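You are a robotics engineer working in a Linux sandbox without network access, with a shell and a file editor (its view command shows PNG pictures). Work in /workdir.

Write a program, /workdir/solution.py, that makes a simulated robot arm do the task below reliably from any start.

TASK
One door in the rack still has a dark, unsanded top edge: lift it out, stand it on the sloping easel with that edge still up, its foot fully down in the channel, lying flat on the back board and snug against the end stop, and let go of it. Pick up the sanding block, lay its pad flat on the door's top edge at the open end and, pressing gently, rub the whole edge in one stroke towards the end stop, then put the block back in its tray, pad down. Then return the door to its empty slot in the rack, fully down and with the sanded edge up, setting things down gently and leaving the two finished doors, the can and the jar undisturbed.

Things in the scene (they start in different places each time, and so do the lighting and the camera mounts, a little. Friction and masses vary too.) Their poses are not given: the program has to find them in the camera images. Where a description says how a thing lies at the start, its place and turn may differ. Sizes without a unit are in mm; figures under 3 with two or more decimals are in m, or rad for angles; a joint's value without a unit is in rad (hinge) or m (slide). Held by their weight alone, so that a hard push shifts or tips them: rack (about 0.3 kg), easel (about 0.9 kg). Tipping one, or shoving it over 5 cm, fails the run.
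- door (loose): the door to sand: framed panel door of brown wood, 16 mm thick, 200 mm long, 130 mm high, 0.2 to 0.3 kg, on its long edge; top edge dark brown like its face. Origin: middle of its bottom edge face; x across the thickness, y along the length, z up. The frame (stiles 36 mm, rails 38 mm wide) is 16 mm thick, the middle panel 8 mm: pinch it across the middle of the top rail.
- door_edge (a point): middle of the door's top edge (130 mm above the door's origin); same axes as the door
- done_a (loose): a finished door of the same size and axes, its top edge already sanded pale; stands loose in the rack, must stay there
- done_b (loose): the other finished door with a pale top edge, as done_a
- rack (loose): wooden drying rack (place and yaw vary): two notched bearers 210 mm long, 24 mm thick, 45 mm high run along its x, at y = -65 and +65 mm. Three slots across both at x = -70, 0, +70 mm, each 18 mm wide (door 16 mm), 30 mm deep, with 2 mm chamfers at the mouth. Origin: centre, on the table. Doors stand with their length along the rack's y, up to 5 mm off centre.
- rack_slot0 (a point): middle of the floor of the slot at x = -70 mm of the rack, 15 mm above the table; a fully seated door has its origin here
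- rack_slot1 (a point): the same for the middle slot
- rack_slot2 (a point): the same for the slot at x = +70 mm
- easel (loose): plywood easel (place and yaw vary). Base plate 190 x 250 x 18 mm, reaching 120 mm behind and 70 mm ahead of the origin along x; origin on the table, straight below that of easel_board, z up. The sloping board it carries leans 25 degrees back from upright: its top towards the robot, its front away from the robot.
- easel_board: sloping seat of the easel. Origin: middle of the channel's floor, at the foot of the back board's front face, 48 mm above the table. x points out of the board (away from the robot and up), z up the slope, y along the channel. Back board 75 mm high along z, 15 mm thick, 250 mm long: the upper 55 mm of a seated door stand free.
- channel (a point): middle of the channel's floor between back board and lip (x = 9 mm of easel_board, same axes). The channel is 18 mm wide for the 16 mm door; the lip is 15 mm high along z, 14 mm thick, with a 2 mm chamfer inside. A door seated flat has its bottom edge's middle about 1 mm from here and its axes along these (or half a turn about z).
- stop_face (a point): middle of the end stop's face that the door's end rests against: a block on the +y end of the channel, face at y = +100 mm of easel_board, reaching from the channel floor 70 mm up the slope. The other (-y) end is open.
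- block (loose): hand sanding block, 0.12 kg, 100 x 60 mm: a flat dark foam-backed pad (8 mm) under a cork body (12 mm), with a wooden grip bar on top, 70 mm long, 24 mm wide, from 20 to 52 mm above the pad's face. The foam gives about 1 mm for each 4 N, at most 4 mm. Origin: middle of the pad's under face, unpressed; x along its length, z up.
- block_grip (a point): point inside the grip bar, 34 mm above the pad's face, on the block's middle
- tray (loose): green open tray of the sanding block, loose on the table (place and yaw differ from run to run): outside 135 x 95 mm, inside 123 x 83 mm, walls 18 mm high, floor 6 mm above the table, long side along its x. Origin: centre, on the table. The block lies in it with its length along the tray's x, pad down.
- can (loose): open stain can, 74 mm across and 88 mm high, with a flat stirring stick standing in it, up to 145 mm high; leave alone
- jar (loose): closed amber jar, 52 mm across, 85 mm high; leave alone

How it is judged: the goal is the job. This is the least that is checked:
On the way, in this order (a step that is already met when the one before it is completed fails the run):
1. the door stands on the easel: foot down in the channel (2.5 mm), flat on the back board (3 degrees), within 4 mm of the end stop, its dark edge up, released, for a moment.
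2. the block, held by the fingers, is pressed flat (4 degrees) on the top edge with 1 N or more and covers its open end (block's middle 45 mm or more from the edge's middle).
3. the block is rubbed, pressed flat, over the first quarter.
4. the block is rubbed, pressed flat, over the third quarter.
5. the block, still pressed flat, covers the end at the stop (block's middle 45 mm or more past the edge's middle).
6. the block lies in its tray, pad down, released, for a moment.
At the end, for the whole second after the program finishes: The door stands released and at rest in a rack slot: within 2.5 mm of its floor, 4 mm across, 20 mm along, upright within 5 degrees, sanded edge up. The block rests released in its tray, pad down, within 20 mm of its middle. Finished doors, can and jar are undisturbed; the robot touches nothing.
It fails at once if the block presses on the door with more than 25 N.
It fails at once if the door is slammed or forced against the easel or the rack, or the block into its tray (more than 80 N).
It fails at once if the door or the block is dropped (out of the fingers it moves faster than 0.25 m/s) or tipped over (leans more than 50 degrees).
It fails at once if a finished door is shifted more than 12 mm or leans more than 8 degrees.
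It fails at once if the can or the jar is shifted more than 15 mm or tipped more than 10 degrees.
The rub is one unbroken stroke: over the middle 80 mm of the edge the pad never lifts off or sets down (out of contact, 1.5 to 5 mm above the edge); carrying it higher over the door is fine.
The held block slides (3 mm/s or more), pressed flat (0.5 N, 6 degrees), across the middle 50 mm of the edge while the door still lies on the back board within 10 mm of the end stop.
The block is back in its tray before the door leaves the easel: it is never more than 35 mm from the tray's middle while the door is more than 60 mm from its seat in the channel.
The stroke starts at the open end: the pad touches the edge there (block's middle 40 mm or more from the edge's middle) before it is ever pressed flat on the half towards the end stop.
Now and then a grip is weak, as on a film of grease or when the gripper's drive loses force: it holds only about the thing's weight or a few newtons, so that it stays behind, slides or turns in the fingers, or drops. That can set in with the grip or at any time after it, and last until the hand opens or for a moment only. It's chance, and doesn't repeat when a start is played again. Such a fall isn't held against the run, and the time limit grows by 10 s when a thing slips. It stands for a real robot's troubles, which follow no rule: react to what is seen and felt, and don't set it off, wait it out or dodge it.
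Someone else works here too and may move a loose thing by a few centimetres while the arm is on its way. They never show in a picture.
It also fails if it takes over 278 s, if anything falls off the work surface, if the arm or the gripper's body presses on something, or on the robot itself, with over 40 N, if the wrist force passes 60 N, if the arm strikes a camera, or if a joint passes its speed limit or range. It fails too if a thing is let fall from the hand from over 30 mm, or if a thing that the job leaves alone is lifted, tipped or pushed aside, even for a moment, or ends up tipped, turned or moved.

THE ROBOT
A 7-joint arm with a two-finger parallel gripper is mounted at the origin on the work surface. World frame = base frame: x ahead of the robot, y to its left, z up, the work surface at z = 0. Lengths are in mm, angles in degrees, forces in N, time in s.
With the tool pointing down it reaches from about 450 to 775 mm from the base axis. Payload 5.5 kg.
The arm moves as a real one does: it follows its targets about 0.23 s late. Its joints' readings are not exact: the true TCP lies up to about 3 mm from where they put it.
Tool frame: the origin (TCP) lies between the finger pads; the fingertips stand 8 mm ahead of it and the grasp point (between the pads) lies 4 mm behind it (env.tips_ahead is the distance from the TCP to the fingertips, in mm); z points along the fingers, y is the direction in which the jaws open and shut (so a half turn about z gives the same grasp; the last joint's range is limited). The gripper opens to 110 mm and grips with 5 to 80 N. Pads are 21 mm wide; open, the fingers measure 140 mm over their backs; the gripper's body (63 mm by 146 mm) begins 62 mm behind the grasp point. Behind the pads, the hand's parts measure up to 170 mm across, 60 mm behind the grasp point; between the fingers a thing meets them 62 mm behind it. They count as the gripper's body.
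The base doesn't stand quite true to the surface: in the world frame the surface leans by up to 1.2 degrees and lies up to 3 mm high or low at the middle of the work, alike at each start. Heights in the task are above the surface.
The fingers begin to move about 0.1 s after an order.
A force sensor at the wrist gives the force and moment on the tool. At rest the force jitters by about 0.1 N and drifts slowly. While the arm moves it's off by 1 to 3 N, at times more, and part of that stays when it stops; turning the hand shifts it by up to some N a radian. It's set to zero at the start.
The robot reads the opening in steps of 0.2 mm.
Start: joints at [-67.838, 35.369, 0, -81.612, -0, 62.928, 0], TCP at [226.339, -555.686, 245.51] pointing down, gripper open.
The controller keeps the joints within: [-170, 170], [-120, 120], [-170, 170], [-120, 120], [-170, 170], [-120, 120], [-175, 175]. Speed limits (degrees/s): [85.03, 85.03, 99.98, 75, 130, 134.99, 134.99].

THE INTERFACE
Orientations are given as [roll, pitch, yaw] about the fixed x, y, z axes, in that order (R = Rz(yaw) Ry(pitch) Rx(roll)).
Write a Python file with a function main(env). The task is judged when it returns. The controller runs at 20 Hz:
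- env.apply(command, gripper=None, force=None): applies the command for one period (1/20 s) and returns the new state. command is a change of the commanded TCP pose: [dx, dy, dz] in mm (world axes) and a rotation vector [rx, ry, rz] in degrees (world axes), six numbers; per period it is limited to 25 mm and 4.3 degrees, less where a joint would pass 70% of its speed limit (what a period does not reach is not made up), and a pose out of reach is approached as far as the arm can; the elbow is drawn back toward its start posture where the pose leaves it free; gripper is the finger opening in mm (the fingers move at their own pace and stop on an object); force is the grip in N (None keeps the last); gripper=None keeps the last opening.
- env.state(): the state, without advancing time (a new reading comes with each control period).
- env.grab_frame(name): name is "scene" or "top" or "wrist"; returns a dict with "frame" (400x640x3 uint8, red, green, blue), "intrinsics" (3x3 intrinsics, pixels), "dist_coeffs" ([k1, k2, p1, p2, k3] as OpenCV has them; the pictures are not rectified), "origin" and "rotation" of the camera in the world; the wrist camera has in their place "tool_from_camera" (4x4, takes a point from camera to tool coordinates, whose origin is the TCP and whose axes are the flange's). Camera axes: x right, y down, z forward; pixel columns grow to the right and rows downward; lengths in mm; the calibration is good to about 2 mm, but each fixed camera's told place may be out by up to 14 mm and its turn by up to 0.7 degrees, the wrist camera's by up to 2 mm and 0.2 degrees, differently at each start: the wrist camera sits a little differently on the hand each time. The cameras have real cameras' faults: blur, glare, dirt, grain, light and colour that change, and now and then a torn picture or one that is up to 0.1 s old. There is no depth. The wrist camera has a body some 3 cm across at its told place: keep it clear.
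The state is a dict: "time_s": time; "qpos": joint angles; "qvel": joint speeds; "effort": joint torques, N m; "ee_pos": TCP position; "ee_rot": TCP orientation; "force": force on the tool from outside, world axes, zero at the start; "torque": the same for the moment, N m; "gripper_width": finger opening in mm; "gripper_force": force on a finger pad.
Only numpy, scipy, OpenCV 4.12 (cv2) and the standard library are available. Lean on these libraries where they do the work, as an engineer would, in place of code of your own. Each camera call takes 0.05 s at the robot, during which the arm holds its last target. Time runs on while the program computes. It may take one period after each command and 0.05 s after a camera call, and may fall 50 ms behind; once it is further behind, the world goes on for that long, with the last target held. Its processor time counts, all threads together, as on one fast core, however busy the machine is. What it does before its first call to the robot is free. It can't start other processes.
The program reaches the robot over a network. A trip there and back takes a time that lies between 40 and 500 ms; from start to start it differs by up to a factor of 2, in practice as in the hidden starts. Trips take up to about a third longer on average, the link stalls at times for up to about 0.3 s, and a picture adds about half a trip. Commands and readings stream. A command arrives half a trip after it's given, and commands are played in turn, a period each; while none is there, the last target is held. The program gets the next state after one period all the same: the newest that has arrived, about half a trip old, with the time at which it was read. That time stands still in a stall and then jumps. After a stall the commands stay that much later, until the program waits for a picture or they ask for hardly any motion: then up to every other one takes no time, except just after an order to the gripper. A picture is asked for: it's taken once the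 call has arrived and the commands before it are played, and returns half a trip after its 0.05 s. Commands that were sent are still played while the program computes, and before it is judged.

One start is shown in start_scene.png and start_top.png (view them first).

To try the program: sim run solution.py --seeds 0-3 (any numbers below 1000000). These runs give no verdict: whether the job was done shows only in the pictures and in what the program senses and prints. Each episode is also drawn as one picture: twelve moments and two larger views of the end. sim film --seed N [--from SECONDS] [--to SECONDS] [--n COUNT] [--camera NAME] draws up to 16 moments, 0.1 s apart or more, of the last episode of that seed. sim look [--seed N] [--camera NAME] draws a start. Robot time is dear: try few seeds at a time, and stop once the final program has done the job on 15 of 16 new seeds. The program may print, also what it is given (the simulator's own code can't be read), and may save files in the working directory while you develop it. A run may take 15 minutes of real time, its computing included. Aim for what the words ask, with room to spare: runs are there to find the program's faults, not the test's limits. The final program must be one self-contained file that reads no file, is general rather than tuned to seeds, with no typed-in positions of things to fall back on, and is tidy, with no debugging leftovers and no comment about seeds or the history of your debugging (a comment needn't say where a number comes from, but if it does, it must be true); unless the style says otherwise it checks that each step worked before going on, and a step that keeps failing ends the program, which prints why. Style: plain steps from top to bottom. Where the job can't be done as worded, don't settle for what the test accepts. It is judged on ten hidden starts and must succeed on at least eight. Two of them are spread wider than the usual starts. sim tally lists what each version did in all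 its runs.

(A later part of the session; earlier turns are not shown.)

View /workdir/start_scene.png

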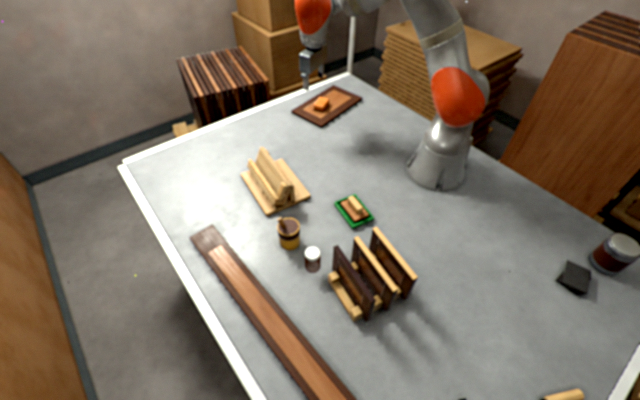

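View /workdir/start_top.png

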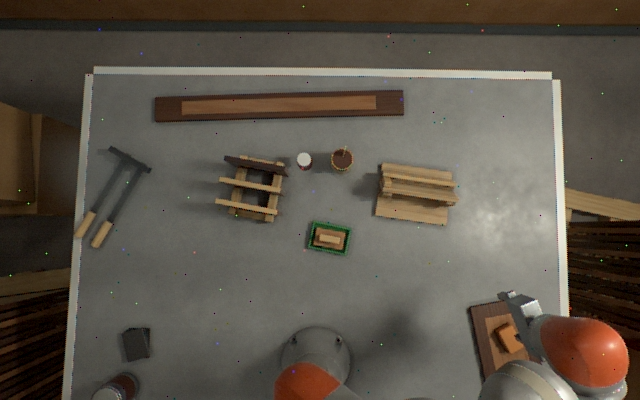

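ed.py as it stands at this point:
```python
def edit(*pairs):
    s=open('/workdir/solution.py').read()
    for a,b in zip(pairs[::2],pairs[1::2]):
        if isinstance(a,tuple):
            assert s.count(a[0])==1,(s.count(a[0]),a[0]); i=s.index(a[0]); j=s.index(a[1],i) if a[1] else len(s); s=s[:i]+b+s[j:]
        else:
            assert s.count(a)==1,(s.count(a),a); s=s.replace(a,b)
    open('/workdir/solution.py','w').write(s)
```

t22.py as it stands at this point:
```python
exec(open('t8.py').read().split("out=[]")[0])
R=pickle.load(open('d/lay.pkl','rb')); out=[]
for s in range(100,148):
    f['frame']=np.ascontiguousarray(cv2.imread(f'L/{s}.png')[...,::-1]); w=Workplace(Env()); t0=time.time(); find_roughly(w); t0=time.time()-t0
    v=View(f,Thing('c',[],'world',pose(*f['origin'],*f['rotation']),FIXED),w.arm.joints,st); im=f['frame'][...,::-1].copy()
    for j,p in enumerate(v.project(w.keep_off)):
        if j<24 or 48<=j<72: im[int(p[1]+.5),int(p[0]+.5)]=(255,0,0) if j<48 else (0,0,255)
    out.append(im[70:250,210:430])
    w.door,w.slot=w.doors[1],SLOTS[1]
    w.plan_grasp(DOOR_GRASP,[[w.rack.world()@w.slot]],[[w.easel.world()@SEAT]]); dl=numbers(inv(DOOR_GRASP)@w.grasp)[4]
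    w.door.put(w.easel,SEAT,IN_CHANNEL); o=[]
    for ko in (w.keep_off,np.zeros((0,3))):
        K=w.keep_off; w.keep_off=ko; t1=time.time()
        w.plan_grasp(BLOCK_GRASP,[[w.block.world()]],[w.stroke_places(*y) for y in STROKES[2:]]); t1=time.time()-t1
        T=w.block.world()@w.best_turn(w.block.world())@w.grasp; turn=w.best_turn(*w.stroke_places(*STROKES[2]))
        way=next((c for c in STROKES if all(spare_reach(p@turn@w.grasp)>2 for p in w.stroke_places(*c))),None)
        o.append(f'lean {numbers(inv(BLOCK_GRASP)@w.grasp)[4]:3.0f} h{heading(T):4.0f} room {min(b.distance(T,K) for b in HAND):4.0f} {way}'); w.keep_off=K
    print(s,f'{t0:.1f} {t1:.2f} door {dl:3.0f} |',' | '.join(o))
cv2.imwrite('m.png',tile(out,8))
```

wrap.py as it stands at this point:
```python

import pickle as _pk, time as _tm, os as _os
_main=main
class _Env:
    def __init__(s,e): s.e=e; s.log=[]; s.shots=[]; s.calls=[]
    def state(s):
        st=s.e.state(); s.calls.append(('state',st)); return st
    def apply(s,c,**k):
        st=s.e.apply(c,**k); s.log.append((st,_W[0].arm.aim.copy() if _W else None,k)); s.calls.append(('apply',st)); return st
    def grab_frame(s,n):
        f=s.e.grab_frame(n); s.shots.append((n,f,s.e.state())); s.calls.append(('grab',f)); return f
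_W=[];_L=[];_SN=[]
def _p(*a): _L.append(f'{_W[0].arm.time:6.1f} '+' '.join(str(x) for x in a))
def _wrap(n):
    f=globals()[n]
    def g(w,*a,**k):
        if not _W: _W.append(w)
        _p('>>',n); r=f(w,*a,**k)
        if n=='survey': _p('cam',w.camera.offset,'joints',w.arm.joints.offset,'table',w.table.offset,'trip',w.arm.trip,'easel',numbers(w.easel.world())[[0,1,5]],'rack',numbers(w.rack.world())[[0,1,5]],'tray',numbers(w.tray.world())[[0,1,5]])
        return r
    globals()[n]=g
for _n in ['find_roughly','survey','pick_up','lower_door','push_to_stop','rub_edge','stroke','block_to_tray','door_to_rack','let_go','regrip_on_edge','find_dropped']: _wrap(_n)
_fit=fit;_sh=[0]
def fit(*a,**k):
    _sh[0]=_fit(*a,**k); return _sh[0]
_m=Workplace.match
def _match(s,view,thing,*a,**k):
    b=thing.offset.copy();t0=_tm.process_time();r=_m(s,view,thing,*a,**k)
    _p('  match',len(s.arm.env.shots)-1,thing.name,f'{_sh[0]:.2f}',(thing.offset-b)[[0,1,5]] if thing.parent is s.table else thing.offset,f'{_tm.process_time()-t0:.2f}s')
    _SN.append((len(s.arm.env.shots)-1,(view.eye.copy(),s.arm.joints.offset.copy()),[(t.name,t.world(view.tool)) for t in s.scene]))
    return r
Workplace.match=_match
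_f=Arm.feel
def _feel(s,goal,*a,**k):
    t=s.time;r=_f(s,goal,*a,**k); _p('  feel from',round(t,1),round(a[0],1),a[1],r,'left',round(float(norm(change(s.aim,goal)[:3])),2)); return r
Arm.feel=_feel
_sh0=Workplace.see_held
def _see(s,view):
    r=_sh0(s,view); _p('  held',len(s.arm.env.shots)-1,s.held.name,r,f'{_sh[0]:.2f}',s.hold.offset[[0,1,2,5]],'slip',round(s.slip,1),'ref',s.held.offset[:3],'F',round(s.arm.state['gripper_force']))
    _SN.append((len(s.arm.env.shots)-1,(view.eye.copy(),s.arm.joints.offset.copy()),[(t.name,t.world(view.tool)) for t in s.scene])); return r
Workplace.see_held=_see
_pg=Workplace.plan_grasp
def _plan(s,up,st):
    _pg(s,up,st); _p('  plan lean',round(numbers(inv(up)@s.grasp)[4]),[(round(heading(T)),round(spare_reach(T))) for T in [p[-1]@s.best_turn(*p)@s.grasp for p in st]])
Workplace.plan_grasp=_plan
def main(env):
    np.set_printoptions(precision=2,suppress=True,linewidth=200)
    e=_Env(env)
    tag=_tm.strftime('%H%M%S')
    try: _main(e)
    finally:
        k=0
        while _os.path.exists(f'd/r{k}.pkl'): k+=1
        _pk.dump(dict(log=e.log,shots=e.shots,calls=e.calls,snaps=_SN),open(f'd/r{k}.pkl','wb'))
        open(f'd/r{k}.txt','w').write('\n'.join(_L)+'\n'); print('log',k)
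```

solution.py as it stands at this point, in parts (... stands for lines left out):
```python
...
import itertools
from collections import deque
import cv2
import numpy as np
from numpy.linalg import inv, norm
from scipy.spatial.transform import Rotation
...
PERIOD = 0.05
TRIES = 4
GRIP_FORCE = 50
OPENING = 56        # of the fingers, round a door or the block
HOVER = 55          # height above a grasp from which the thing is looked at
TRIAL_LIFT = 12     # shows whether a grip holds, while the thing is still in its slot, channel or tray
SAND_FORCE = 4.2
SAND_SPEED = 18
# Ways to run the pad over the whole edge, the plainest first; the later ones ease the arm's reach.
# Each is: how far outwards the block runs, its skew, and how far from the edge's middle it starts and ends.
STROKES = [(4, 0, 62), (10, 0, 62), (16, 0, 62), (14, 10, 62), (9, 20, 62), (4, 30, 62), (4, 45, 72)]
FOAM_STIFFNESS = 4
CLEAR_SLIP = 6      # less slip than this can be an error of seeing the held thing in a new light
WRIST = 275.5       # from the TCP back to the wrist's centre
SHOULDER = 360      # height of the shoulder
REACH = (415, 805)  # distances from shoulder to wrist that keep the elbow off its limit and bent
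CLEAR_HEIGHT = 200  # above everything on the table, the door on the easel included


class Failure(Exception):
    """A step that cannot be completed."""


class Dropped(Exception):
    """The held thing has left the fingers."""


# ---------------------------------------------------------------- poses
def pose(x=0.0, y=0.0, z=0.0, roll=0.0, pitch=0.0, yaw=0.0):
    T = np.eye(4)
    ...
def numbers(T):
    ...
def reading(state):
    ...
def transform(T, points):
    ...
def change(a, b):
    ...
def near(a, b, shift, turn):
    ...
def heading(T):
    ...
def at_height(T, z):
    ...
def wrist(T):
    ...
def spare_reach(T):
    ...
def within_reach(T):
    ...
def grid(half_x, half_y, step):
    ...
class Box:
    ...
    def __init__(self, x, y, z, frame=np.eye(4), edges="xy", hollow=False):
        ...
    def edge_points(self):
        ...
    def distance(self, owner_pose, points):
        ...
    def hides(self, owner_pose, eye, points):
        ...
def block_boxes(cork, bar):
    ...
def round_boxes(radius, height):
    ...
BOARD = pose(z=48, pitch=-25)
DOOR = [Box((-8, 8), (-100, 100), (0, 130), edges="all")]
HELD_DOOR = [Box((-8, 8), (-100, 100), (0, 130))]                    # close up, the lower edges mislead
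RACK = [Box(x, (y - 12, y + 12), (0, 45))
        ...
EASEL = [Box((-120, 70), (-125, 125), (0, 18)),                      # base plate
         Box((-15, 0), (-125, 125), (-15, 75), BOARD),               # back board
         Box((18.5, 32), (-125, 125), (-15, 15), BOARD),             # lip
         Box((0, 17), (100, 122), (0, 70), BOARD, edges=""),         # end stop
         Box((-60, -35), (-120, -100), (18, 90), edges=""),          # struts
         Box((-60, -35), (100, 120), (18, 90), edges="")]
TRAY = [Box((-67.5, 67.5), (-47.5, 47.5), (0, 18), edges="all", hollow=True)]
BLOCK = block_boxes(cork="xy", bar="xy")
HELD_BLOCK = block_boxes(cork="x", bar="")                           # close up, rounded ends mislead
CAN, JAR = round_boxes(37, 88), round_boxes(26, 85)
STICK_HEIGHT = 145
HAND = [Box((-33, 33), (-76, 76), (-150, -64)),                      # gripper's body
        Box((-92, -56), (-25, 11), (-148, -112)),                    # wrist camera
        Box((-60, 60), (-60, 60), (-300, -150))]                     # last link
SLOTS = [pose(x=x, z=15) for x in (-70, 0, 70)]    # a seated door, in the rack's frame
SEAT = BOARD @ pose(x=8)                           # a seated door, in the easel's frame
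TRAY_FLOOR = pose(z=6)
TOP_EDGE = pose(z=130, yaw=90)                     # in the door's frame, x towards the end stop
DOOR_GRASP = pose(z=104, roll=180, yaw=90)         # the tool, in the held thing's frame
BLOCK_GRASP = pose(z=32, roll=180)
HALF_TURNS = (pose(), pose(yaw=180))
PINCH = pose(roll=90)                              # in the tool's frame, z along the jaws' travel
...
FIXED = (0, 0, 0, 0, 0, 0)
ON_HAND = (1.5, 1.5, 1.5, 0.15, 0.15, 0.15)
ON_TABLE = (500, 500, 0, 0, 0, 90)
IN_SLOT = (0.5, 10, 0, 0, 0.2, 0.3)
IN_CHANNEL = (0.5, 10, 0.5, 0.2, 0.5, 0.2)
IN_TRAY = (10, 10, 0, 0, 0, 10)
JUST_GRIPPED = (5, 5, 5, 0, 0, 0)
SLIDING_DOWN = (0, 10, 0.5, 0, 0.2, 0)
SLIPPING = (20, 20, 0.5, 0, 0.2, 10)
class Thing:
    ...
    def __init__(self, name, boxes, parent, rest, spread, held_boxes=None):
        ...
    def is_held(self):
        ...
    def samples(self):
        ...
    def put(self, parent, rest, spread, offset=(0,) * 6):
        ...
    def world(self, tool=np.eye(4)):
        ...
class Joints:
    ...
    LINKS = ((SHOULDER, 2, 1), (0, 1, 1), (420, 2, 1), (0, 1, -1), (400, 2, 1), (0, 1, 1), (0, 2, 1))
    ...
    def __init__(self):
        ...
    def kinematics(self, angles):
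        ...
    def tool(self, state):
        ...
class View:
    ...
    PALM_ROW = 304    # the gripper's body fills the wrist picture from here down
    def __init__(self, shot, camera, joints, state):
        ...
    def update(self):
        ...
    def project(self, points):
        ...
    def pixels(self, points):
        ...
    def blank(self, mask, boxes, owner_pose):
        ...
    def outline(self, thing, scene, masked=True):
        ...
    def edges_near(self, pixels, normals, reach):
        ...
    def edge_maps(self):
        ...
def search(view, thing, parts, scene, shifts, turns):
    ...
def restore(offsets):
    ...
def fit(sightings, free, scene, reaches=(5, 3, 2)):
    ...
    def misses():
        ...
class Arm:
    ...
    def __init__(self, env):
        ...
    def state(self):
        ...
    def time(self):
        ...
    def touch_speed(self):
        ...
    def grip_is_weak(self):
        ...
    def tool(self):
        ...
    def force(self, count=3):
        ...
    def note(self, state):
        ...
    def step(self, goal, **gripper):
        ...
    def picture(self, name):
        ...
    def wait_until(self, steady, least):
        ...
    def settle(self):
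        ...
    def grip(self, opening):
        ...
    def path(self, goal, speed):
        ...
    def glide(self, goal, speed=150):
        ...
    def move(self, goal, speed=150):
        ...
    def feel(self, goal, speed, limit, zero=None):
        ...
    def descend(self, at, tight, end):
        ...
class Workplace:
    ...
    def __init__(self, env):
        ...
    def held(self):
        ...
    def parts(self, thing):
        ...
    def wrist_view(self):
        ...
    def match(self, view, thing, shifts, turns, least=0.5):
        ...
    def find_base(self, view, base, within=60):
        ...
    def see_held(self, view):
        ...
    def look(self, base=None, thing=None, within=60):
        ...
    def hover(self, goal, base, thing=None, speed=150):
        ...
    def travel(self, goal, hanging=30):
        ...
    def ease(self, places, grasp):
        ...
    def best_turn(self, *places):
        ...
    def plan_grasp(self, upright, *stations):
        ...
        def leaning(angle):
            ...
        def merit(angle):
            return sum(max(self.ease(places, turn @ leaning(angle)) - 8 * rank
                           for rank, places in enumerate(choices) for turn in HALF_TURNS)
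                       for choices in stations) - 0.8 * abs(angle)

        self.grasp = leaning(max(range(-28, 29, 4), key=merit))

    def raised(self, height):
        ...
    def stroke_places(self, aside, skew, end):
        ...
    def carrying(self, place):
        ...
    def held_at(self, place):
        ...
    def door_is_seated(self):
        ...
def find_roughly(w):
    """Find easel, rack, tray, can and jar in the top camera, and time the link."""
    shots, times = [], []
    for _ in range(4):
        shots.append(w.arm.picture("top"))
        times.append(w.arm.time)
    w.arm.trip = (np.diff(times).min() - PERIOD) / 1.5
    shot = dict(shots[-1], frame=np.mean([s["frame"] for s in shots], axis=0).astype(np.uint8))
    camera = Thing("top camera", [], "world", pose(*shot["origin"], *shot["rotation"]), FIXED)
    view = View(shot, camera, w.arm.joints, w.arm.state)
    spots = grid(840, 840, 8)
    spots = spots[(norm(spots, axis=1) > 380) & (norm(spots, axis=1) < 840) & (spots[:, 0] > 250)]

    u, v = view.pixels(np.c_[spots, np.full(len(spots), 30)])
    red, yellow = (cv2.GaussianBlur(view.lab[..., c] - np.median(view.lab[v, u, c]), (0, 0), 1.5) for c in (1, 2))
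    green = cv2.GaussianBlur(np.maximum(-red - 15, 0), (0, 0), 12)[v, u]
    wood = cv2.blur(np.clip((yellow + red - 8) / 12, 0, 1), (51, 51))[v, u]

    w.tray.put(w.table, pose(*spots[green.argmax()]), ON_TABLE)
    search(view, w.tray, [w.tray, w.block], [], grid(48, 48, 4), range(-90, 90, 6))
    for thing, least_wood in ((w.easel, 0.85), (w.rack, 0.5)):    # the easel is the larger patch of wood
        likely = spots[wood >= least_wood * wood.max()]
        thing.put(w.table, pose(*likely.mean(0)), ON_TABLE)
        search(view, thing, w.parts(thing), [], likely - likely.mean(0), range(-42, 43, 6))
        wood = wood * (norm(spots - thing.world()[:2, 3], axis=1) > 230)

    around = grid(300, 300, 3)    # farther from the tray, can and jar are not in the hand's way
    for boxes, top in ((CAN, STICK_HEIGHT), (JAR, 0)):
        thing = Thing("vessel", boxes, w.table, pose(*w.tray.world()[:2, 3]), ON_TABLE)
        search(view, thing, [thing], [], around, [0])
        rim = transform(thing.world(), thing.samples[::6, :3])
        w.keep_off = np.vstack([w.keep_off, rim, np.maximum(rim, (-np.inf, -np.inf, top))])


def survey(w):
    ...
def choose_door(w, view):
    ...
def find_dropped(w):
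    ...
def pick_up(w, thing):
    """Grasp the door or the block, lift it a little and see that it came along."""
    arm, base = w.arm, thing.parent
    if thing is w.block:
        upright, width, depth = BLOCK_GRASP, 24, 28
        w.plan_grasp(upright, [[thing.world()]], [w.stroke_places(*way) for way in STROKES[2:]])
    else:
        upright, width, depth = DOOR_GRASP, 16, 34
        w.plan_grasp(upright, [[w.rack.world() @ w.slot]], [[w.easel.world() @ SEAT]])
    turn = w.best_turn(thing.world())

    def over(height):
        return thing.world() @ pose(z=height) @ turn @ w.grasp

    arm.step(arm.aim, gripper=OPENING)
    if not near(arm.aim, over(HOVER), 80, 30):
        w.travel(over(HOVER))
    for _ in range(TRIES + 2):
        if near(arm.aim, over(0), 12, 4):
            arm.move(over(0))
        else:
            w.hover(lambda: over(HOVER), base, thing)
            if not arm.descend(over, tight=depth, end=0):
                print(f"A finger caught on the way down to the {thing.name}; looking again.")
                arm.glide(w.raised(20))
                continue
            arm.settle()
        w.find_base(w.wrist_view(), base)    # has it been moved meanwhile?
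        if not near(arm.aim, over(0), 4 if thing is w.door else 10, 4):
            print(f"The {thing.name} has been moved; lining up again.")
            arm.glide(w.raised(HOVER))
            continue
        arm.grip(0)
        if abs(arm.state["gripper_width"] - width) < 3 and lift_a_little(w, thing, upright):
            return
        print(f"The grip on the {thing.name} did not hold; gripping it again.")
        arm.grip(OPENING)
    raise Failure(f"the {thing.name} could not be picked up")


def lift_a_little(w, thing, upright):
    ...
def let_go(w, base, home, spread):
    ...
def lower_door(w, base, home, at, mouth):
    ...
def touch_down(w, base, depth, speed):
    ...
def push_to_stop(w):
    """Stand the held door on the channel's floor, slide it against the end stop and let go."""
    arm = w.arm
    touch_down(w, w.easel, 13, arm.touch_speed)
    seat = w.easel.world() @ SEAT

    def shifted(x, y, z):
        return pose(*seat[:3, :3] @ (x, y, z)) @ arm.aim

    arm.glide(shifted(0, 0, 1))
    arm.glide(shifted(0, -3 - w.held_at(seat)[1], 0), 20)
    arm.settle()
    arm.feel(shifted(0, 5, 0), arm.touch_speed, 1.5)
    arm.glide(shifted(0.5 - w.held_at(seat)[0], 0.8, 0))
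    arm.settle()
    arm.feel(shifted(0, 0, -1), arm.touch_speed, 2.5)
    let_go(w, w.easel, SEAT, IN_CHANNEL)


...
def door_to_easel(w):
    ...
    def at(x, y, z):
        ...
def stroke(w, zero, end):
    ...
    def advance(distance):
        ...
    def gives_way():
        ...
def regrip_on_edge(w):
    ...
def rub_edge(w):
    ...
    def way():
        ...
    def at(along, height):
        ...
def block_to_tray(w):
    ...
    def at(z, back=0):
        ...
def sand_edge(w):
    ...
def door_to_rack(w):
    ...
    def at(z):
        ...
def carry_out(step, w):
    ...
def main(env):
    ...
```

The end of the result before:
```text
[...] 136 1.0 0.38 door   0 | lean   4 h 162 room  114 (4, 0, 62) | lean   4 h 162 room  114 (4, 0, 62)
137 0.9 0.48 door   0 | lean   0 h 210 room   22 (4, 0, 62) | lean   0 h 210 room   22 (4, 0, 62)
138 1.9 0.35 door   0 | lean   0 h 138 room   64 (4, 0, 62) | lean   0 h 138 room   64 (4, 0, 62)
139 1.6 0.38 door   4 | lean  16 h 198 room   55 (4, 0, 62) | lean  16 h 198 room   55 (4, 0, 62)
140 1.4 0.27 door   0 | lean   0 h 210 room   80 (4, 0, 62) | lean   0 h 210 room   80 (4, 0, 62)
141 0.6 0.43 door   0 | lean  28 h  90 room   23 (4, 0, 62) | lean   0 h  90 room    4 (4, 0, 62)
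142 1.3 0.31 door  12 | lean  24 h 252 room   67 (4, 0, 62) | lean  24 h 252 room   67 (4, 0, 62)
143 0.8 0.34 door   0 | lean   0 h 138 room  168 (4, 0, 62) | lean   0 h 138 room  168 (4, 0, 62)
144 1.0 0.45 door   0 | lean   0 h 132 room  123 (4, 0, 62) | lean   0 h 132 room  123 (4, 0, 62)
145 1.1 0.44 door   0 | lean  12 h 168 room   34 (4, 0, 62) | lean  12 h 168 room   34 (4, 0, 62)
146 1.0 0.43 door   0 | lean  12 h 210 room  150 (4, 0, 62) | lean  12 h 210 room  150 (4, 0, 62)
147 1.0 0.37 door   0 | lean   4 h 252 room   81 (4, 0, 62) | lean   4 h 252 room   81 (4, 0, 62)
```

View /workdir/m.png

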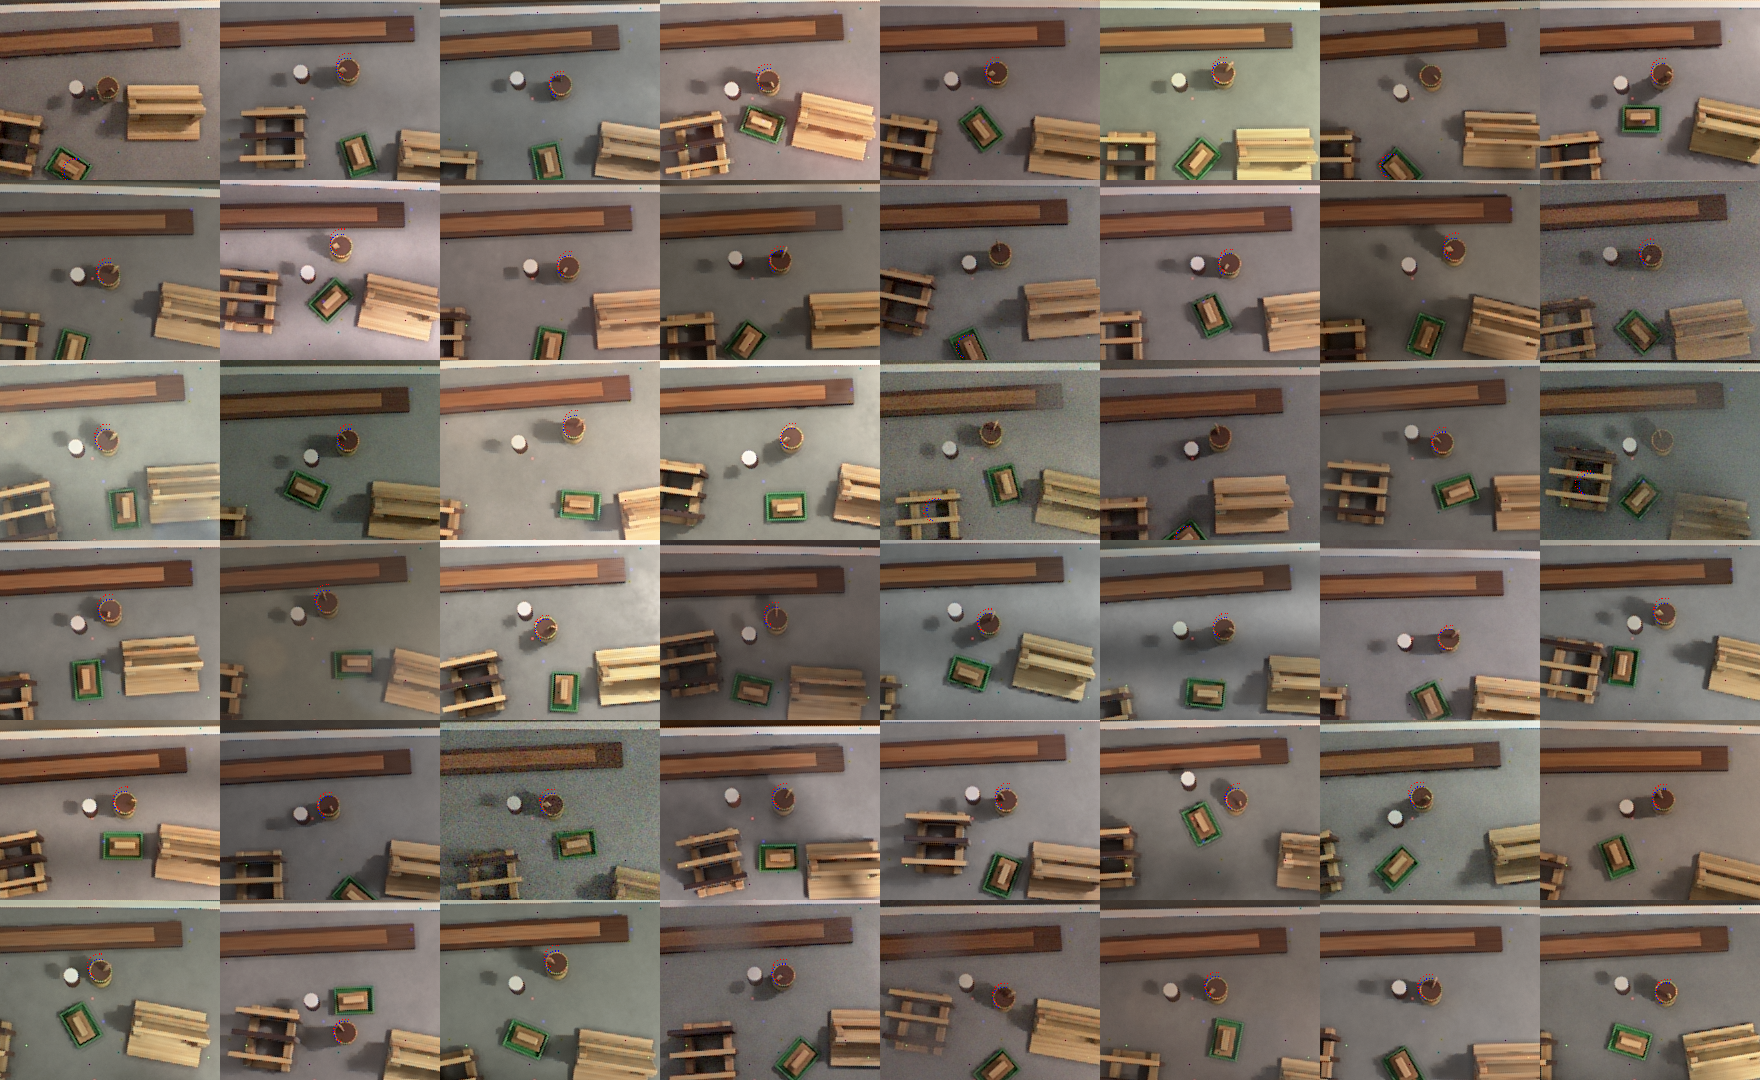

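```bash
cd /workdir && python - <<'E'
from ed import edit
edit(('    around = grid(300','        rim = transform'),'''    spots = grid(340, 500, 3) + (620, 0)
    for thing, radius in ((w.tray, 85), (w.rack, 140), (w.easel, 140)):
        spots = spots[norm(spots - thing.world()[:2, 3], axis=1) > radius]
    for boxes, top in ((CAN, STICK_HEIGHT), (JAR, 0)):
        thing = Thing("vessel", boxes, w.table, pose(*spots.mean(0)), ON_TABLE)
        search(view, thing, [thing], [], spots - spots.mean(0), [0])
''',
'''                       for choices in stations) - 0.8 * abs(angle)

        self.grasp = leaning(max(range(-28, 29, 4), key=merit))
''','''                       for choices in stations) - 0.8 * abs(angle) - 3 * max(abs(angle) - 20, 0)

        self.grasp = leaning(max(range(-32, 33, 4), key=merit))
''',
'''        w.plan_grasp(upright, [[w.rack.world() @ w.slot]], [[w.easel.world() @ SEAT]])
''','''        seat = w.easel.world() @ SEAT
        w.plan_grasp(upright, [[w.rack.world() @ w.slot]], [[seat, seat @ pose(z=depth)]])
''',
'''# Ways to run the pad over the whole edge, the plainest first; the later ones ease the arm's reach.
# Each is: how far outwards the block runs, its skew, and how far from the edge's middle it starts and ends.
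STROKES = [(4, 0, 62), (10, 0, 62), (16, 0, 62), (14, 10, 62), (9, 20, 62), (4, 30, 62), (4, 45, 72)]
''','',
'''the door on the easel included
''','''the door on the easel included

# Ways to run the pad over the whole edge, the plainest first; the later ones ease the arm's reach.
# Each is: how far outwards the block runs, its skew, and how far from the edge's middle it starts and ends.
STROKES = [(4, 0, 62), (10, 0, 62), (16, 0, 62), (14, 10, 62), (9, 20, 62), (4, 30, 62), (4, 45, 72)]
''')
E
sed -i 's/if j<24 or 48<=j<72: im\(.*\) if j<48 else/if j<48 or 96<=j<144: im\1 if j<48 else/; s/\[\[w.easel.world()@SEAT\]\]/[[w.easel.world()@SEAT,w.easel.world()@SEAT@pose(z=34)]]/' t22.py; OMP_NUM_THREADS=1 python t22.py | tail -48
```

View /workdir/m.png

```text
100 1.1 0.25 door   0 | lean   0 h 240 room  160 (4, 0, 62) | lean   0 h 240 room  160 (4, 0, 62)
101 0.7 0.29 door   0 | lean   0 h 198 room  166 (4, 0, 62) | lean   0 h 198 room  166 (4, 0, 62)
102 0.7 0.33 door   0 | lean   0 h 192 room  122 (4, 0, 62) | lean   0 h 192 room  122 (4, 0, 62)
103 0.7 0.26 door   0 | lean   0 h 252 room   22 (4, 0, 62) | lean   0 h 252 room   22 (4, 0, 62)
104 0.7 0.28 door   0 | lean   0 h 216 room   72 (4, 0, 62) | lean   0 h 216 room   72 (4, 0, 62)
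105 0.7 0.33 door   4 | lean  16 h 138 room  148 (4, 0, 62) | lean  16 h 138 room  148 (4, 0, 62)
106 0.9 0.42 door   0 | lean   0 h 222 room  165 (4, 0, 62) | lean   0 h 222 room  165 (4, 0, 62)
107 0.8 0.34 door   0 | lean   0 h 270 room   28 (4, 0, 62) | lean   0 h 270 room   28 (4, 0, 62)
108 1.0 0.49 door   0 | lean   0 h 168 room  152 (4, 0, 62) | lean   0 h 168 room  152 (4, 0, 62)
109 1.3 0.34 door   0 | lean   0 h 138 room   23 (4, 0, 62) | lean   0 h 138 room   23 (4, 0, 62)
110 1.0 0.45 door   0 | lean   0 h 168 room  143 (4, 0, 62) | lean   0 h 168 room  143 (4, 0, 62)
111 1.3 0.25 door   0 | lean   0 h 144 room  160 (4, 0, 62) | lean   0 h 144 room  160 (4, 0, 62)
112 0.7 0.28 door   0 | lean   0 h 204 room  186 (4, 0, 62) | lean   0 h 204 room  186 (4, 0, 62)
113 1.1 0.51 door   0 | lean   0 h 204 room   63 (4, 0, 62) | lean   0 h 204 room   63 (4, 0, 62)
114 1.0 0.38 door   0 | lean   0 h 162 room  156 (4, 0, 62) | lean   0 h 162 room  156 (4, 0, 62)
115 1.0 0.33 door   0 | lean   8 h 228 room  132 (4, 0, 62) | lean   8 h 228 room  132 (4, 0, 62)
116 1.4 0.28 door   0 | lean   0 h 186 room  105 (4, 0, 62) | lean   0 h 186 room  105 (4, 0, 62)
117 0.7 0.44 door   0 | lean   0 h 246 room   17 (4, 0, 62) | lean   0 h 246 room   17 (4, 0, 62)
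118 1.1 0.47 door   0 | lean   0 h  84 room  140 (4, 0, 62) | lean   0 h  84 room  140 (4, 0, 62)
119 1.1 0.31 door   0 | lean   0 h  90 room  104 (4, 0, 62) | lean   0 h  90 room  104 (4, 0, 62)
120 0.9 0.26 door   0 | lean   0 h 198 room   48 (4, 0, 62) | lean   0 h 198 room   48 (4, 0, 62)
121 0.9 0.25 door   8 | lean  16 h 126 room  192 (4, 0, 62) | lean  16 h 126 room  192 (4, 0, 62)
122 0.8 0.31 door   0 | lean   0 h 108 room   54 (4, 0, 62) | lean   0 h 108 room   54 (4, 0, 62)
123 0.9 0.33 door  20 | lean  20 h 138 room   54 (16, 0, 62) | lean  20 h 138 room   54 (16, 0, 62)
124 0.8 0.31 door   0 | lean   0 h 186 room   93 (4, 0, 62) | lean   0 h 186 room   93 (4, 0, 62)
125 0.7 0.39 door   0 | lean   0 h  90 room  101 (4, 0, 62) | lean   0 h  90 room  101 (4, 0, 62)
126 1.0 0.44 door   0 | lean   0 h 174 room   84 (4, 0, 62) | lean   0 h 174 room   84 (4, 0, 62)
127 1.2 0.33 door  16 | lean -20 h 258 room   91 (4, 0, 62) | lean -20 h 258 room   91 (4, 0, 62)
128 1.3 0.46 door   0 | lean   0 h 252 room   57 (4, 0, 62) | lean   0 h 252 room   57 (4, 0, 62)
129 1.1 0.44 door   0 | lean   0 h  90 room  105 (4, 0, 62) | lean   0 h  90 room  105 (4, 0, 62)
130 1.1 0.35 door   4 | lean  16 h 204 room   73 (4, 0, 62) | lean  16 h 204 room   73 (4, 0, 62)
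131 1.1 0.49 door   0 | lean -12 h 174 room  100 (4, 0, 62) | lean -12 h 174 room  100 (4, 0, 62)
132 1.2 0.40 door   0 | lean   0 h  90 room   25 (4, 0, 62) | lean   0 h  90 room   25 (4, 0, 62)
133 1.2 0.43 door   0 | lean   4 h 228 room  189 (4, 0, 62) | lean   4 h 228 room  189 (4, 0, 62)
134 1.1 0.50 door   4 | lean  12 h  96 room   45 (4, 0, 62) | lean  12 h  96 room   45 (4, 0, 62)
135 1.1 0.41 door   0 | lean   0 h  90 room   78 (4, 0, 62) | lean   0 h  90 room   78 (4, 0, 62)
136 0.9 0.41 door   0 | lean   4 h 162 room  115 (4, 0, 62) | lean   4 h 162 room  115 (4, 0, 62)
137 0.8 0.36 door   0 | lean   0 h 210 room   24 (4, 0, 62) | lean   0 h 210 room   24 (4, 0, 62)
138 1.1 0.47 door   0 | lean   0 h 138 room   64 (4, 0, 62) | lean   0 h 138 room   64 (4, 0, 62)
139 1.2 0.52 door   8 | lean  16 h 198 room   54 (4, 0, 62) | lean  16 h 198 room   54 (4, 0, 62)
140 1.1 0.29 door   0 | lean   0 h 210 room   81 (4, 0, 62) | lean   0 h 210 room   81 (4, 0, 62)
141 0.9 0.49 door   0 | lean   0 h  90 room    5 (4, 0, 62) | lean   0 h  90 room    5 (4, 0, 62)
142 1.1 0.43 door  16 | lean  20 h 252 room   69 (4, 0, 62) | lean  20 h 252 room   69 (4, 0, 62)
143 1.0 0.40 door   0 | lean   0 h 138 room  170 (4, 0, 62) | lean   0 h 138 room  170 (4, 0, 62)
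144 1.2 0.49 door   0 | lean   0 h 132 room  122 (4, 0, 62) | lean   0 h 132 room  122 (4, 0, 62)
145 1.3 0.47 door   0 | lean  12 h 168 room   34 (4, 0, 62) | lean  12 h 168 room   34 (4, 0, 62)
146 1.1 0.50 door   4 | lean  12 h 210 room  151 (4, 0, 62) | lean  12 h 210 room  151 (4, 0, 62)
147 1.3 0.49 door   0 | lean   4 h 252 room   81 (4, 0, 62) | lean   4 h 252 room   81 (4, 0, 62)
```

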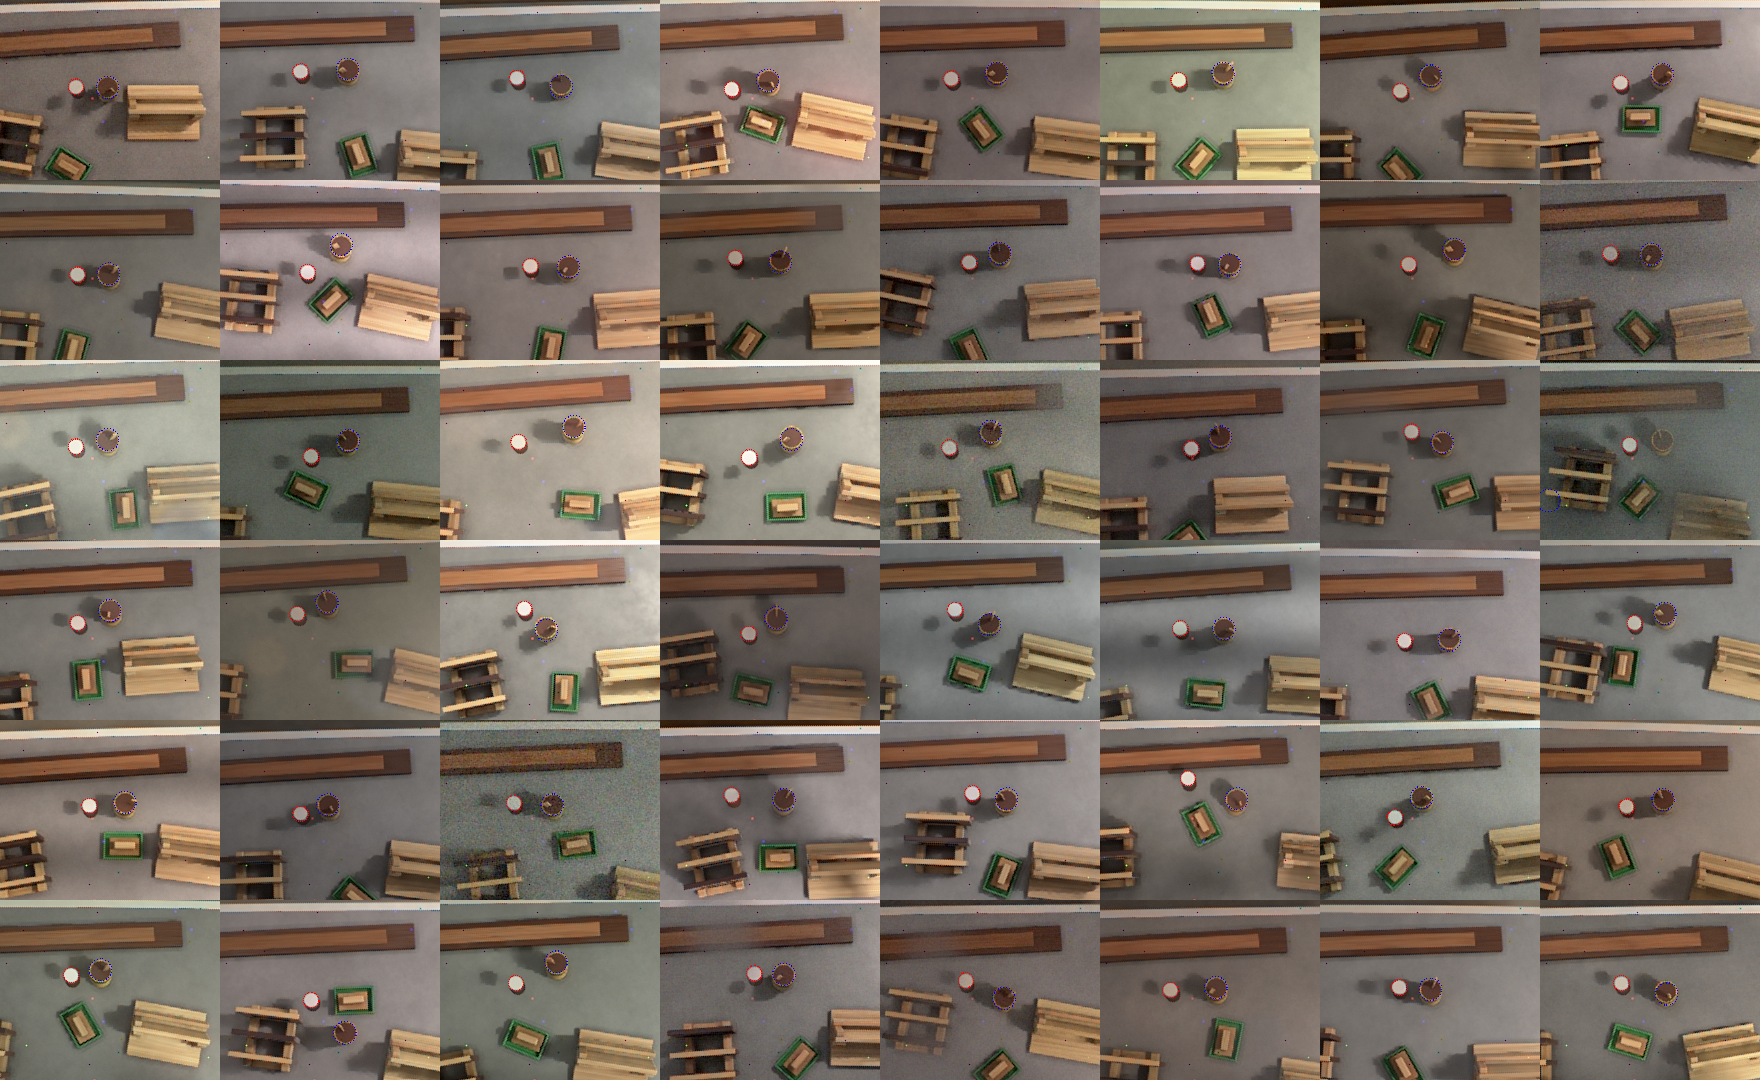

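```bash
cd /workdir && sed -i 's/    spots = grid(340, 500, 3) + (620, 0)$/    spots = grid(340, 500, 3) + (620, 0)    # the work area, in steps fine enough for the rims/' solution.py && python - <<'E'
s=open('wrap.py').read()
a=s.index("def _plan("); b=s.index("Workplace.plan_grasp=_plan")
s=s[:a]+'''def _plan(s,up,*st):
    _pg(s,up,*st); _p('  plan lean',round(numbers(inv(up)@s.grasp)[4]),[(round(heading(T)),round(spare_reach(T))) for T in [p[-1]@s.best_turn(*p)@s.grasp for c in st for p in c]])
'''+s[b:]
open('wrap.py','w').write(s)
E
cat solution.py wrap.py > dev.py; sim run dev.py --seeds 54,55 2>&1; python audit.py 30 31; grep -h -v "feel\|hold" d/r30.txt d/r31.txt | cut -c1-140
```

```text
seed 54: ran (167.4 s, 4.61 s of it while the program computed)
  peaks (forces smoothed over 0.04 s; joint_speed as a share of its limit): {'wrist_N': 21.38, 'joint_speed': 0.52}; upsets: ['easel was moved 30 mm at 41.8 s']
  printed:
    The door stands on the easel, 0.1 mm from its seat at the stop.
    Rubbed the edge from -62 to 61 mm with 3.9 to 4.7 N.
    The block lies in its tray, 0.2 mm from the middle.
    The grip on the door did not hold; gripping it again.
    Done: the door stands in its slot, 0.3 mm from the middle of the floor.
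    log 30
seed 55: ran (212.98 s, 8.96 s of it while the program computed)
  peaks (forces smoothed over 0.04 s; joint_speed as a share of its limit): {'wrist_N': 7.89, 'joint_speed': 0.58}; upsets: ['easel was moved 21 mm at 6.8 s']
  printed:
    The door stands on the easel, 0.6 mm from its seat at the stop.
    The grip on the block did not hold; gripping it again.
    Rubbed the edge from -62 to 61 mm with 3.8 to 4.8 N.
    The block lies in its tray, 0.7 mm from the middle.
    The grip on the door did not hold; gripping it again.
    Done: the door stands in its slot, 0.7 mm from the middle of the floor.
    log 31
seed 54 drawn, picture: /workdir/pics/film_54_54.png
seed 55 drawn, picture: /workdir/pics/film_54_55.png
2 run
30 along -62.8..60.9 aside -4.6..-4.5 z 0.3..0.4 tilt 0.1 F 3.7..4.9 maxslip 2.6 lean ['0', '0', '0'] trip 0.19
    seat 0.01 0.33 -0.02 0. 0.03 -0.03 | after 0. 0.19 -0.05 0. 0. 0.03 | block -0.2 -0.14 0. 0. 0. -0. | slot -0.01 0.27 0.08 0.01 0. 0.06
31 along -63.3..60.4 aside -4.6..-4.4 z -0.8..-0.6 tilt 0.1 F 3.8..4.9 maxslip 10.5 lean ['24', '24', '24'] trip 0.23
    seat -0.08 0.11 -0.04 0.03 -0.07 0.01 | after 0.09 -0.45 -0. 0.03 -0.04 -0.03 | block -0.7 -0.16 0. 0. 0. -0.13 | slot -0.03 0.59 0.36 -0.01 -0.33 0.04
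   0.0 >> find_roughly
   1.3 >> survey
   5.4   match 4 easel 0.95 [-2.76  4.87 -3.6 ] 0.64s
   8.7   match 5 easel 0.82 [1.01 0.7  0.12] 0.34s
  11.8   match 6 easel 0.81 [-1.24  0.33 -0.03] 0.30s
  16.5   match 7 rack 0.93 [-9.71 10.32  1.23] 0.90s
  20.1   match 8 rack 0.95 [-1.19 -0.22 -0.11] 1.10s
  20.1 cam [ 0.11 -0.46 -0.37 -0.13  0.06 -0.03] joints [ 0.    0.03 -0.03 -0.02 -0.28  0.03 -0.04] table [ 0.    0.    5.88 -0.19  0.89  0.
  20.1 >> pick_up
  20.1   plan lean 0 [(271, 87), (81, 136)]
  23.2   match 9 rack 1.00 [-0.43 -0.07  0.  ] 0.25s
  23.2   match 9 door 1.00 [0.06 4.21 0.   0.   0.02 0.07] 0.06s
  31.2   match 10 rack 0.97 [-0.47 -0.03  0.04] 0.22s
  33.9   held 12 door True 1.00 [ 0.   -0.04  0.01  0.  ] slip 0.0 ref [-0.1   0.57  1.81] F 50
  40.5   held 13 door True 0.98 [ 0.   -0.14  0.02  0.  ] slip 0.1 ref [-0.1   0.57  1.81] F 50
  40.5   match 13 easel 0.91 [-0.16 -0.13  0.06] 0.24s
  42.9   held 14 door True 0.98 [0.   0.02 0.02 0.  ] slip 0.0 ref [-0.1   0.57  1.81] F 50
  42.9   match 14 easel 0.13 [0. 0. 0.] 0.26s
  42.9   match 14 easel 0.93 [-19.73 -22.3   -0.03] 0.48s
  44.8   held 15 door True 0.95 [0.   0.06 0.03 0.  ] slip 0.1 ref [-0.1   0.57  1.81] F 50
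  44.8   match 15 easel 0.91 [ 0.07 -0.26 -0.04] 0.28s
  44.8 >> lower_door
  46.6   held 16 door True 0.91 [0.   0.   0.04 0.  ] slip 0.0 ref [-0.1   0.57  1.81] F 50
  46.6   match 16 easel 0.97 [-0.05 -0.15 -0.05] 0.05s
  52.1 >> push_to_stop
  59.9 >> let_go
  62.5   match 17 easel 0.98 [0.88 0.45 0.04] 0.13s
  62.5   match 17 door 1.00 [-0.   -0.04 -0.07  0.01 -0.02 -0.01] 0.07s
  62.5 >> pick_up
  62.5   plan lean 0 [(258, 186), (81, 117), (90, 115), (99, 110), (109, 106), (123, 103)]
  69.2   match 18 tray 1.00 [-8.77  8.99 -4.07] 0.24s
  69.2   match 18 block 0.74 [-7.24 -2.54  0.    0.    0.    2.93] 0.12s
  70.6   match 19 tray 1.00 [-0.   -0.06  0.04] 0.05s
  70.6   match 19 block 0.78 [-7.31 -2.55  0.    0.    0.    2.95] 0.19s
  78.3   match 20 tray 1.00 [-0.29 -0.08 -0.02] 0.05s
  81.0   held 22 block True 1.00 [0. 0. 0. 0.] slip 0.7 ref [ 0.1  -0.01  0.31] F 50
  81.0 >> rub_edge
  87.0   held 23 block True 1.00 [0. 0. 0. 0.] slip 2.6 ref [ 0.1  -0.01  0.31] F 50
  87.0   match 23 easel 0.96 [-0.56 -0.24  0.13] 0.11s
  87.0   match 23 door 1.00 [ 0.01  0.33 -0.02  0.    0.03 -0.03] 0.07s
  89.2   held 24 block True 1.00 [0. 0. 0. 0.] slip 2.5 ref [ 0.1  -0.01  0.31] F 50
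  89.2   match 24 easel 1.00 [ 0.26 -0.16 -0.06] 0.10s
  95.7 >> stroke
 105.8   held 25 block True 1.00 [0. 0. 0. 0.] slip 2.6 ref [ 0.1  -0.01  0.31] F 50
 105.8   match 25 easel 0.97 [-0.07  0.84 -0.05] 0.11s
 106.3 >> block_to_tray
 111.4   held 26 block True 1.00 [0. 0. 0. 0.] slip 0.7 ref [ 0.1  -0.01  0.31] F 50
 111.4   match 26 tray 1.00 [ 0.97 -0.09  0.  ] 0.05s
 114.3   held 27 block True 1.00 [0. 0. 0. 0.] slip 0.7 ref [ 0.1  -0.01  0.31] F 50
 114.3   match 27 tray 1.00 [-0.9  -0.09  0.01] 0.04s
 122.6   held 28 block True 1.00 [0. 0. 0. 0.] slip 0.7 ref [ 0.1  -0.01  0.31] F 50
 122.6   match 28 tray 1.00 [-0.2  -0.23  0.03] 0.04s
 122.6 >> let_go
 125.1   match 29 tray 1.00 [ 0.24  0.23 -0.02] 0.04s
 125.1   match 29 block 0.81 [-0.2  -0.14  0.    0.    0.   -0.  ] 0.23s
 125.1 >> door_to_rack
 125.1 >> pick_up
 125.1   plan lean 0 [(271, 86), (81, 132)]
 131.3   match 30 easel 0.99 [-0.12 -0.66  0.01] 0.11s
 131.3   match 30 door 1.00 [ 0.    0.19 -0.05  0.    0.    0.03] 0.05s
 139.3   match 31 easel 1.00 [ 0.21  0.29 -0.09] 0.12s
 142.2   match 33 easel 1.00 [-0.03 -0.04  0.  ] 0.11s
 144.8   held 35 door True 0.98 [ 0.    0.02 -0.07  0.  ] slip 0.0 ref [-0.02 -0.04  0.12] F 50
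 151.2   held 36 door True 1.00 [ 0.   -0.27  0.01  0.  ] slip 0.3 ref [-0.02 -0.04  0.12] F 50
 151.2   match 36 rack 1.00 [0.94 0.58 0.03] 0.10s
 151.2 >> lower_door
 154.2   held 37 door True 1.00 [ 0.   -0.32  0.01  0.  ] slip 0.3 ref [-0.02 -0.04  0.12] F 50
 154.2   match 37 rack 1.00 [-0.27 -0.53  0.01] 0.15s
 163.2 >> let_go
 165.8   match 38 rack 1.00 [-0.11 -0.33 -0.09] 0.20s
 165.8   match 38 door 1.00 [-0.01  0.27  0.08  0.01  0.    0.06] 0.06s
   0.0 >> find_roughly
   1.5 >> survey
   5.6   match 4 easel 0.86 [20.74 -3.11 -1.67] 0.86s
   9.0   match 5 easel 0.81 [ 8.17 20.2  -0.02] 0.39s
  12.4   match 6 easel 0.85 [ 0.17  1.82 -0.1 ] 0.22s
  17.3   match 7 easel 0.84 [-1.52 -2.77  0.29] 0.52s
  20.6   match 8 easel 0.81 [ 1.12  1.37 -0.29] 0.40s
  24.2   match 9 easel 0.92 [0.41 1.35 0.01] 1.28s
  28.6   match 10 rack 0.97 [15.41  4.31 -0.78] 1.89s
  32.3   match 11 rack 0.95 [-0.18  1.05  0.12] 1.13s
  32.3 cam [-0.2  -0.07  1.84 -0.01 -0.04 -0.02] joints [ 0.   -0.07 -0.07 -0.05 -0.19  0.14 -0.  ] table [ 0.    0.    7.52 -0.25  0.97  0.
  32.3 >> pick_up
  32.3   plan lean 24 [(264, 129), (99, 1)]
  36.5   match 12 rack 0.91 [-0.12  0.22  0.11] 0.80s
  36.5   match 12 door 0.83 [-0.18  1.    0.    0.   -0.04 -0.05] 0.11s
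  45.0   match 13 rack 0.88 [-0.31  0.07  0.06] 0.94s
  48.1   held 15 door True 0.88 [ 0.    0.11 -0.1   0.  ] slip 0.1 ref [-0.35 -0.57  1.85] F 50
  56.5   held 16 door True 0.83 [ 0.   -0.36 -0.14  0.  ] slip 0.4 ref [-0.35 -0.57  1.85] F 50
  56.5   match 16 easel 0.78 [-0.77 -1.84  0.09] 0.42s
  59.0   held 17 door True 0.95 [ 0.   -0.27 -0.14  0.  ] slip 0.3 ref [-0.35 -0.57  1.85] F 50
  59.0   match 17 easel 0.76 [ 0.19 -0.43  0.03] 0.63s
  59.0 >> lower_door
  61.1   held 18 door True 0.00 [ 0.07  1.14 -0.25  0.5 ] slip 1.1 ref [-0.35 -0.57  1.85] F 50
  61.1   match 18 easel 0.82 [-0.01  1.77 -0.01] 0.23s
  67.3 >> push_to_stop
  76.5 >> let_go
  79.2   match 19 easel 0.97 [-0.03  0.95 -0.05] 0.14s
  79.2   match 19 door 1.00 [ 0.15 -0.52  0.32 -0.06 -0.03 -0.08] 0.08s
  79.2 >> pick_up
  79.2   plan lean 24 [(204, 48), (99, -29), (107, -15), (116, -6), (125, 1), (138, 10)]
  86.7   match 20 tray 0.96 [13.56 -8.75  0.11] 0.40s
  86.7   match 20 block 0.91 [7.76 5.59 0.   0.   0.   0.66] 0.12s
  88.5   match 21 tray 0.96 [ 0.02  0.07 -0.06] 0.03s
  88.5   match 21 block 0.83 [8.06 5.58 0.   0.   0.   0.67] 0.53s
  96.6   match 22 tray 0.94 [-0.03  0.04  0.05] 0.38s
  99.6   held 24 block True 1.00 [10.47 -0.31  0.1  -0.24] slip 10.5 ref [-0.79  0.13  0.25] F 50
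 110.7   match 25 tray 0.89 [-0.17 -0.23  0.16] 0.43s
 113.7   held 27 block True 1.00 [0. 0. 0. 0.] slip 1.2 ref [-0.37  0.17  0.2 ] F 50
 113.7 >> rub_edge
 119.6   held 28 block True 0.94 [0. 0. 0. 0.] slip 2.2 ref [-0.37  0.17  0.2 ] F 50
 119.6   match 28 easel 0.95 [ 0.03 -1.15  0.03] 0.41s
 119.6   match 28 door 0.93 [-0.08  0.11 -0.04  0.03 -0.07  0.01] 0.15s
 122.2   held 29 block True 1.00 [0. 0. 0. 0.] slip 2.2 ref [-0.37  0.17  0.2 ] F 50
 122.2   match 29 easel 0.84 [ 0.27 -1.61  0.04] 0.85s
 124.3   held 30 block True 0.94 [0. 0. 0. 0.] slip 2.3 ref [-0.37  0.17  0.2 ] F 50
 124.3   match 30 easel 0.81 [-0.25 -0.49 -0.02] 0.40s
 126.4   held 31 block True 1.00 [0. 0. 0. 0.] slip 2.2 ref [-0.37  0.17  0.2 ] F 50
 126.4   match 31 easel 0.84 [ 0.33  0.52 -0.01] 0.52s
 128.4   held 32 block True 0.94 [0. 0. 0. 0.] slip 2.3 ref [-0.37  0.17  0.2 ] F 50
 128.4   match 32 easel 0.78 [-0.25 -0.41 -0.  ] 0.39s
 135.9 >> stroke
 146.1   held 33 block True 1.00 [0. 0. 0. 0.] slip 2.1 ref [-0.37  0.17  0.2 ] F 50
 146.1   match 33 easel 0.93 [-0.14  2.94 -0.02] 0.14s
 146.7 >> block_to_tray
 151.5   held 34 block True 0.95 [0. 0. 0. 0.] slip 2.1 ref [-0.37  0.17  0.2 ] F 50
 151.5   match 34 tray 1.00 [ 0.53 -0.39 -0.14] 0.04s
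 154.7   held 35 block True 1.00 [0. 0. 0. 0.] slip 1.4 ref [-0.37  0.17  0.2 ] F 50
 154.7   match 35 tray 0.97 [-0.36  0.58 -0.1 ] 0.04s
 163.7   held 36 block True 1.00 [0. 0. 0. 0.] slip 1.6 ref [-0.37  0.17  0.2 ] F 50
 163.7   match 36 tray 0.92 [-0.03  0.08 -0.17] 0.41s
 163.7 >> let_go
 166.5   match 37 tray 0.86 [ 0.13 -0.19  0.29] 0.28s
 166.5   match 37 block 0.65 [-0.7  -0.16  0.    0.    0.   -0.13] 0.09s
 166.5 >> door_to_rack
 166.5 >> pick_up
 166.5   plan lean 24 [(264, 129), (99, 1)]
 173.8   match 38 easel 0.98 [-0.16 -0.13 -0.  ] 0.11s
 173.8   match 38 door 0.97 [ 0.09 -0.45 -0.    0.03 -0.04 -0.03] 0.06s
 182.1   match 39 easel 0.98 [ 0.21 -0.26 -0.03] 0.07s
 185.2   match 41 easel 0.97 [-0.08  0.08  0.01] 0.08s
 188.0   held 43 door True 1.00 [0.   0.21 0.02 0.  ] slip 0.2 ref [-0.06  0.24  0.18] F 50
 196.0   held 44 door True 0.83 [0.   0.05 0.   0.  ] slip 0.1 ref [-0.06  0.24  0.18] F 50
 196.0   match 44 rack 0.87 [ 0.27 -0.07 -0.06] 0.95s
 196.0 >> lower_door
 199.3   held 45 door True 0.83 [ 0.   -0.24 -0.02  0.  ] slip 0.2 ref [-0.06  0.24  0.18] F 50
 199.3   match 45 rack 0.92 [-0.22  0.21  0.06] 0.47s
 208.4 >> let_go
 211.1   match 46 rack 0.90 [ 0.35 -0.28  0.06] 0.63s
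 211.1   match 46 door 0.85 [-0.03  0.59  0.36 -0.01 -0.33  0.04] 0.10s
```

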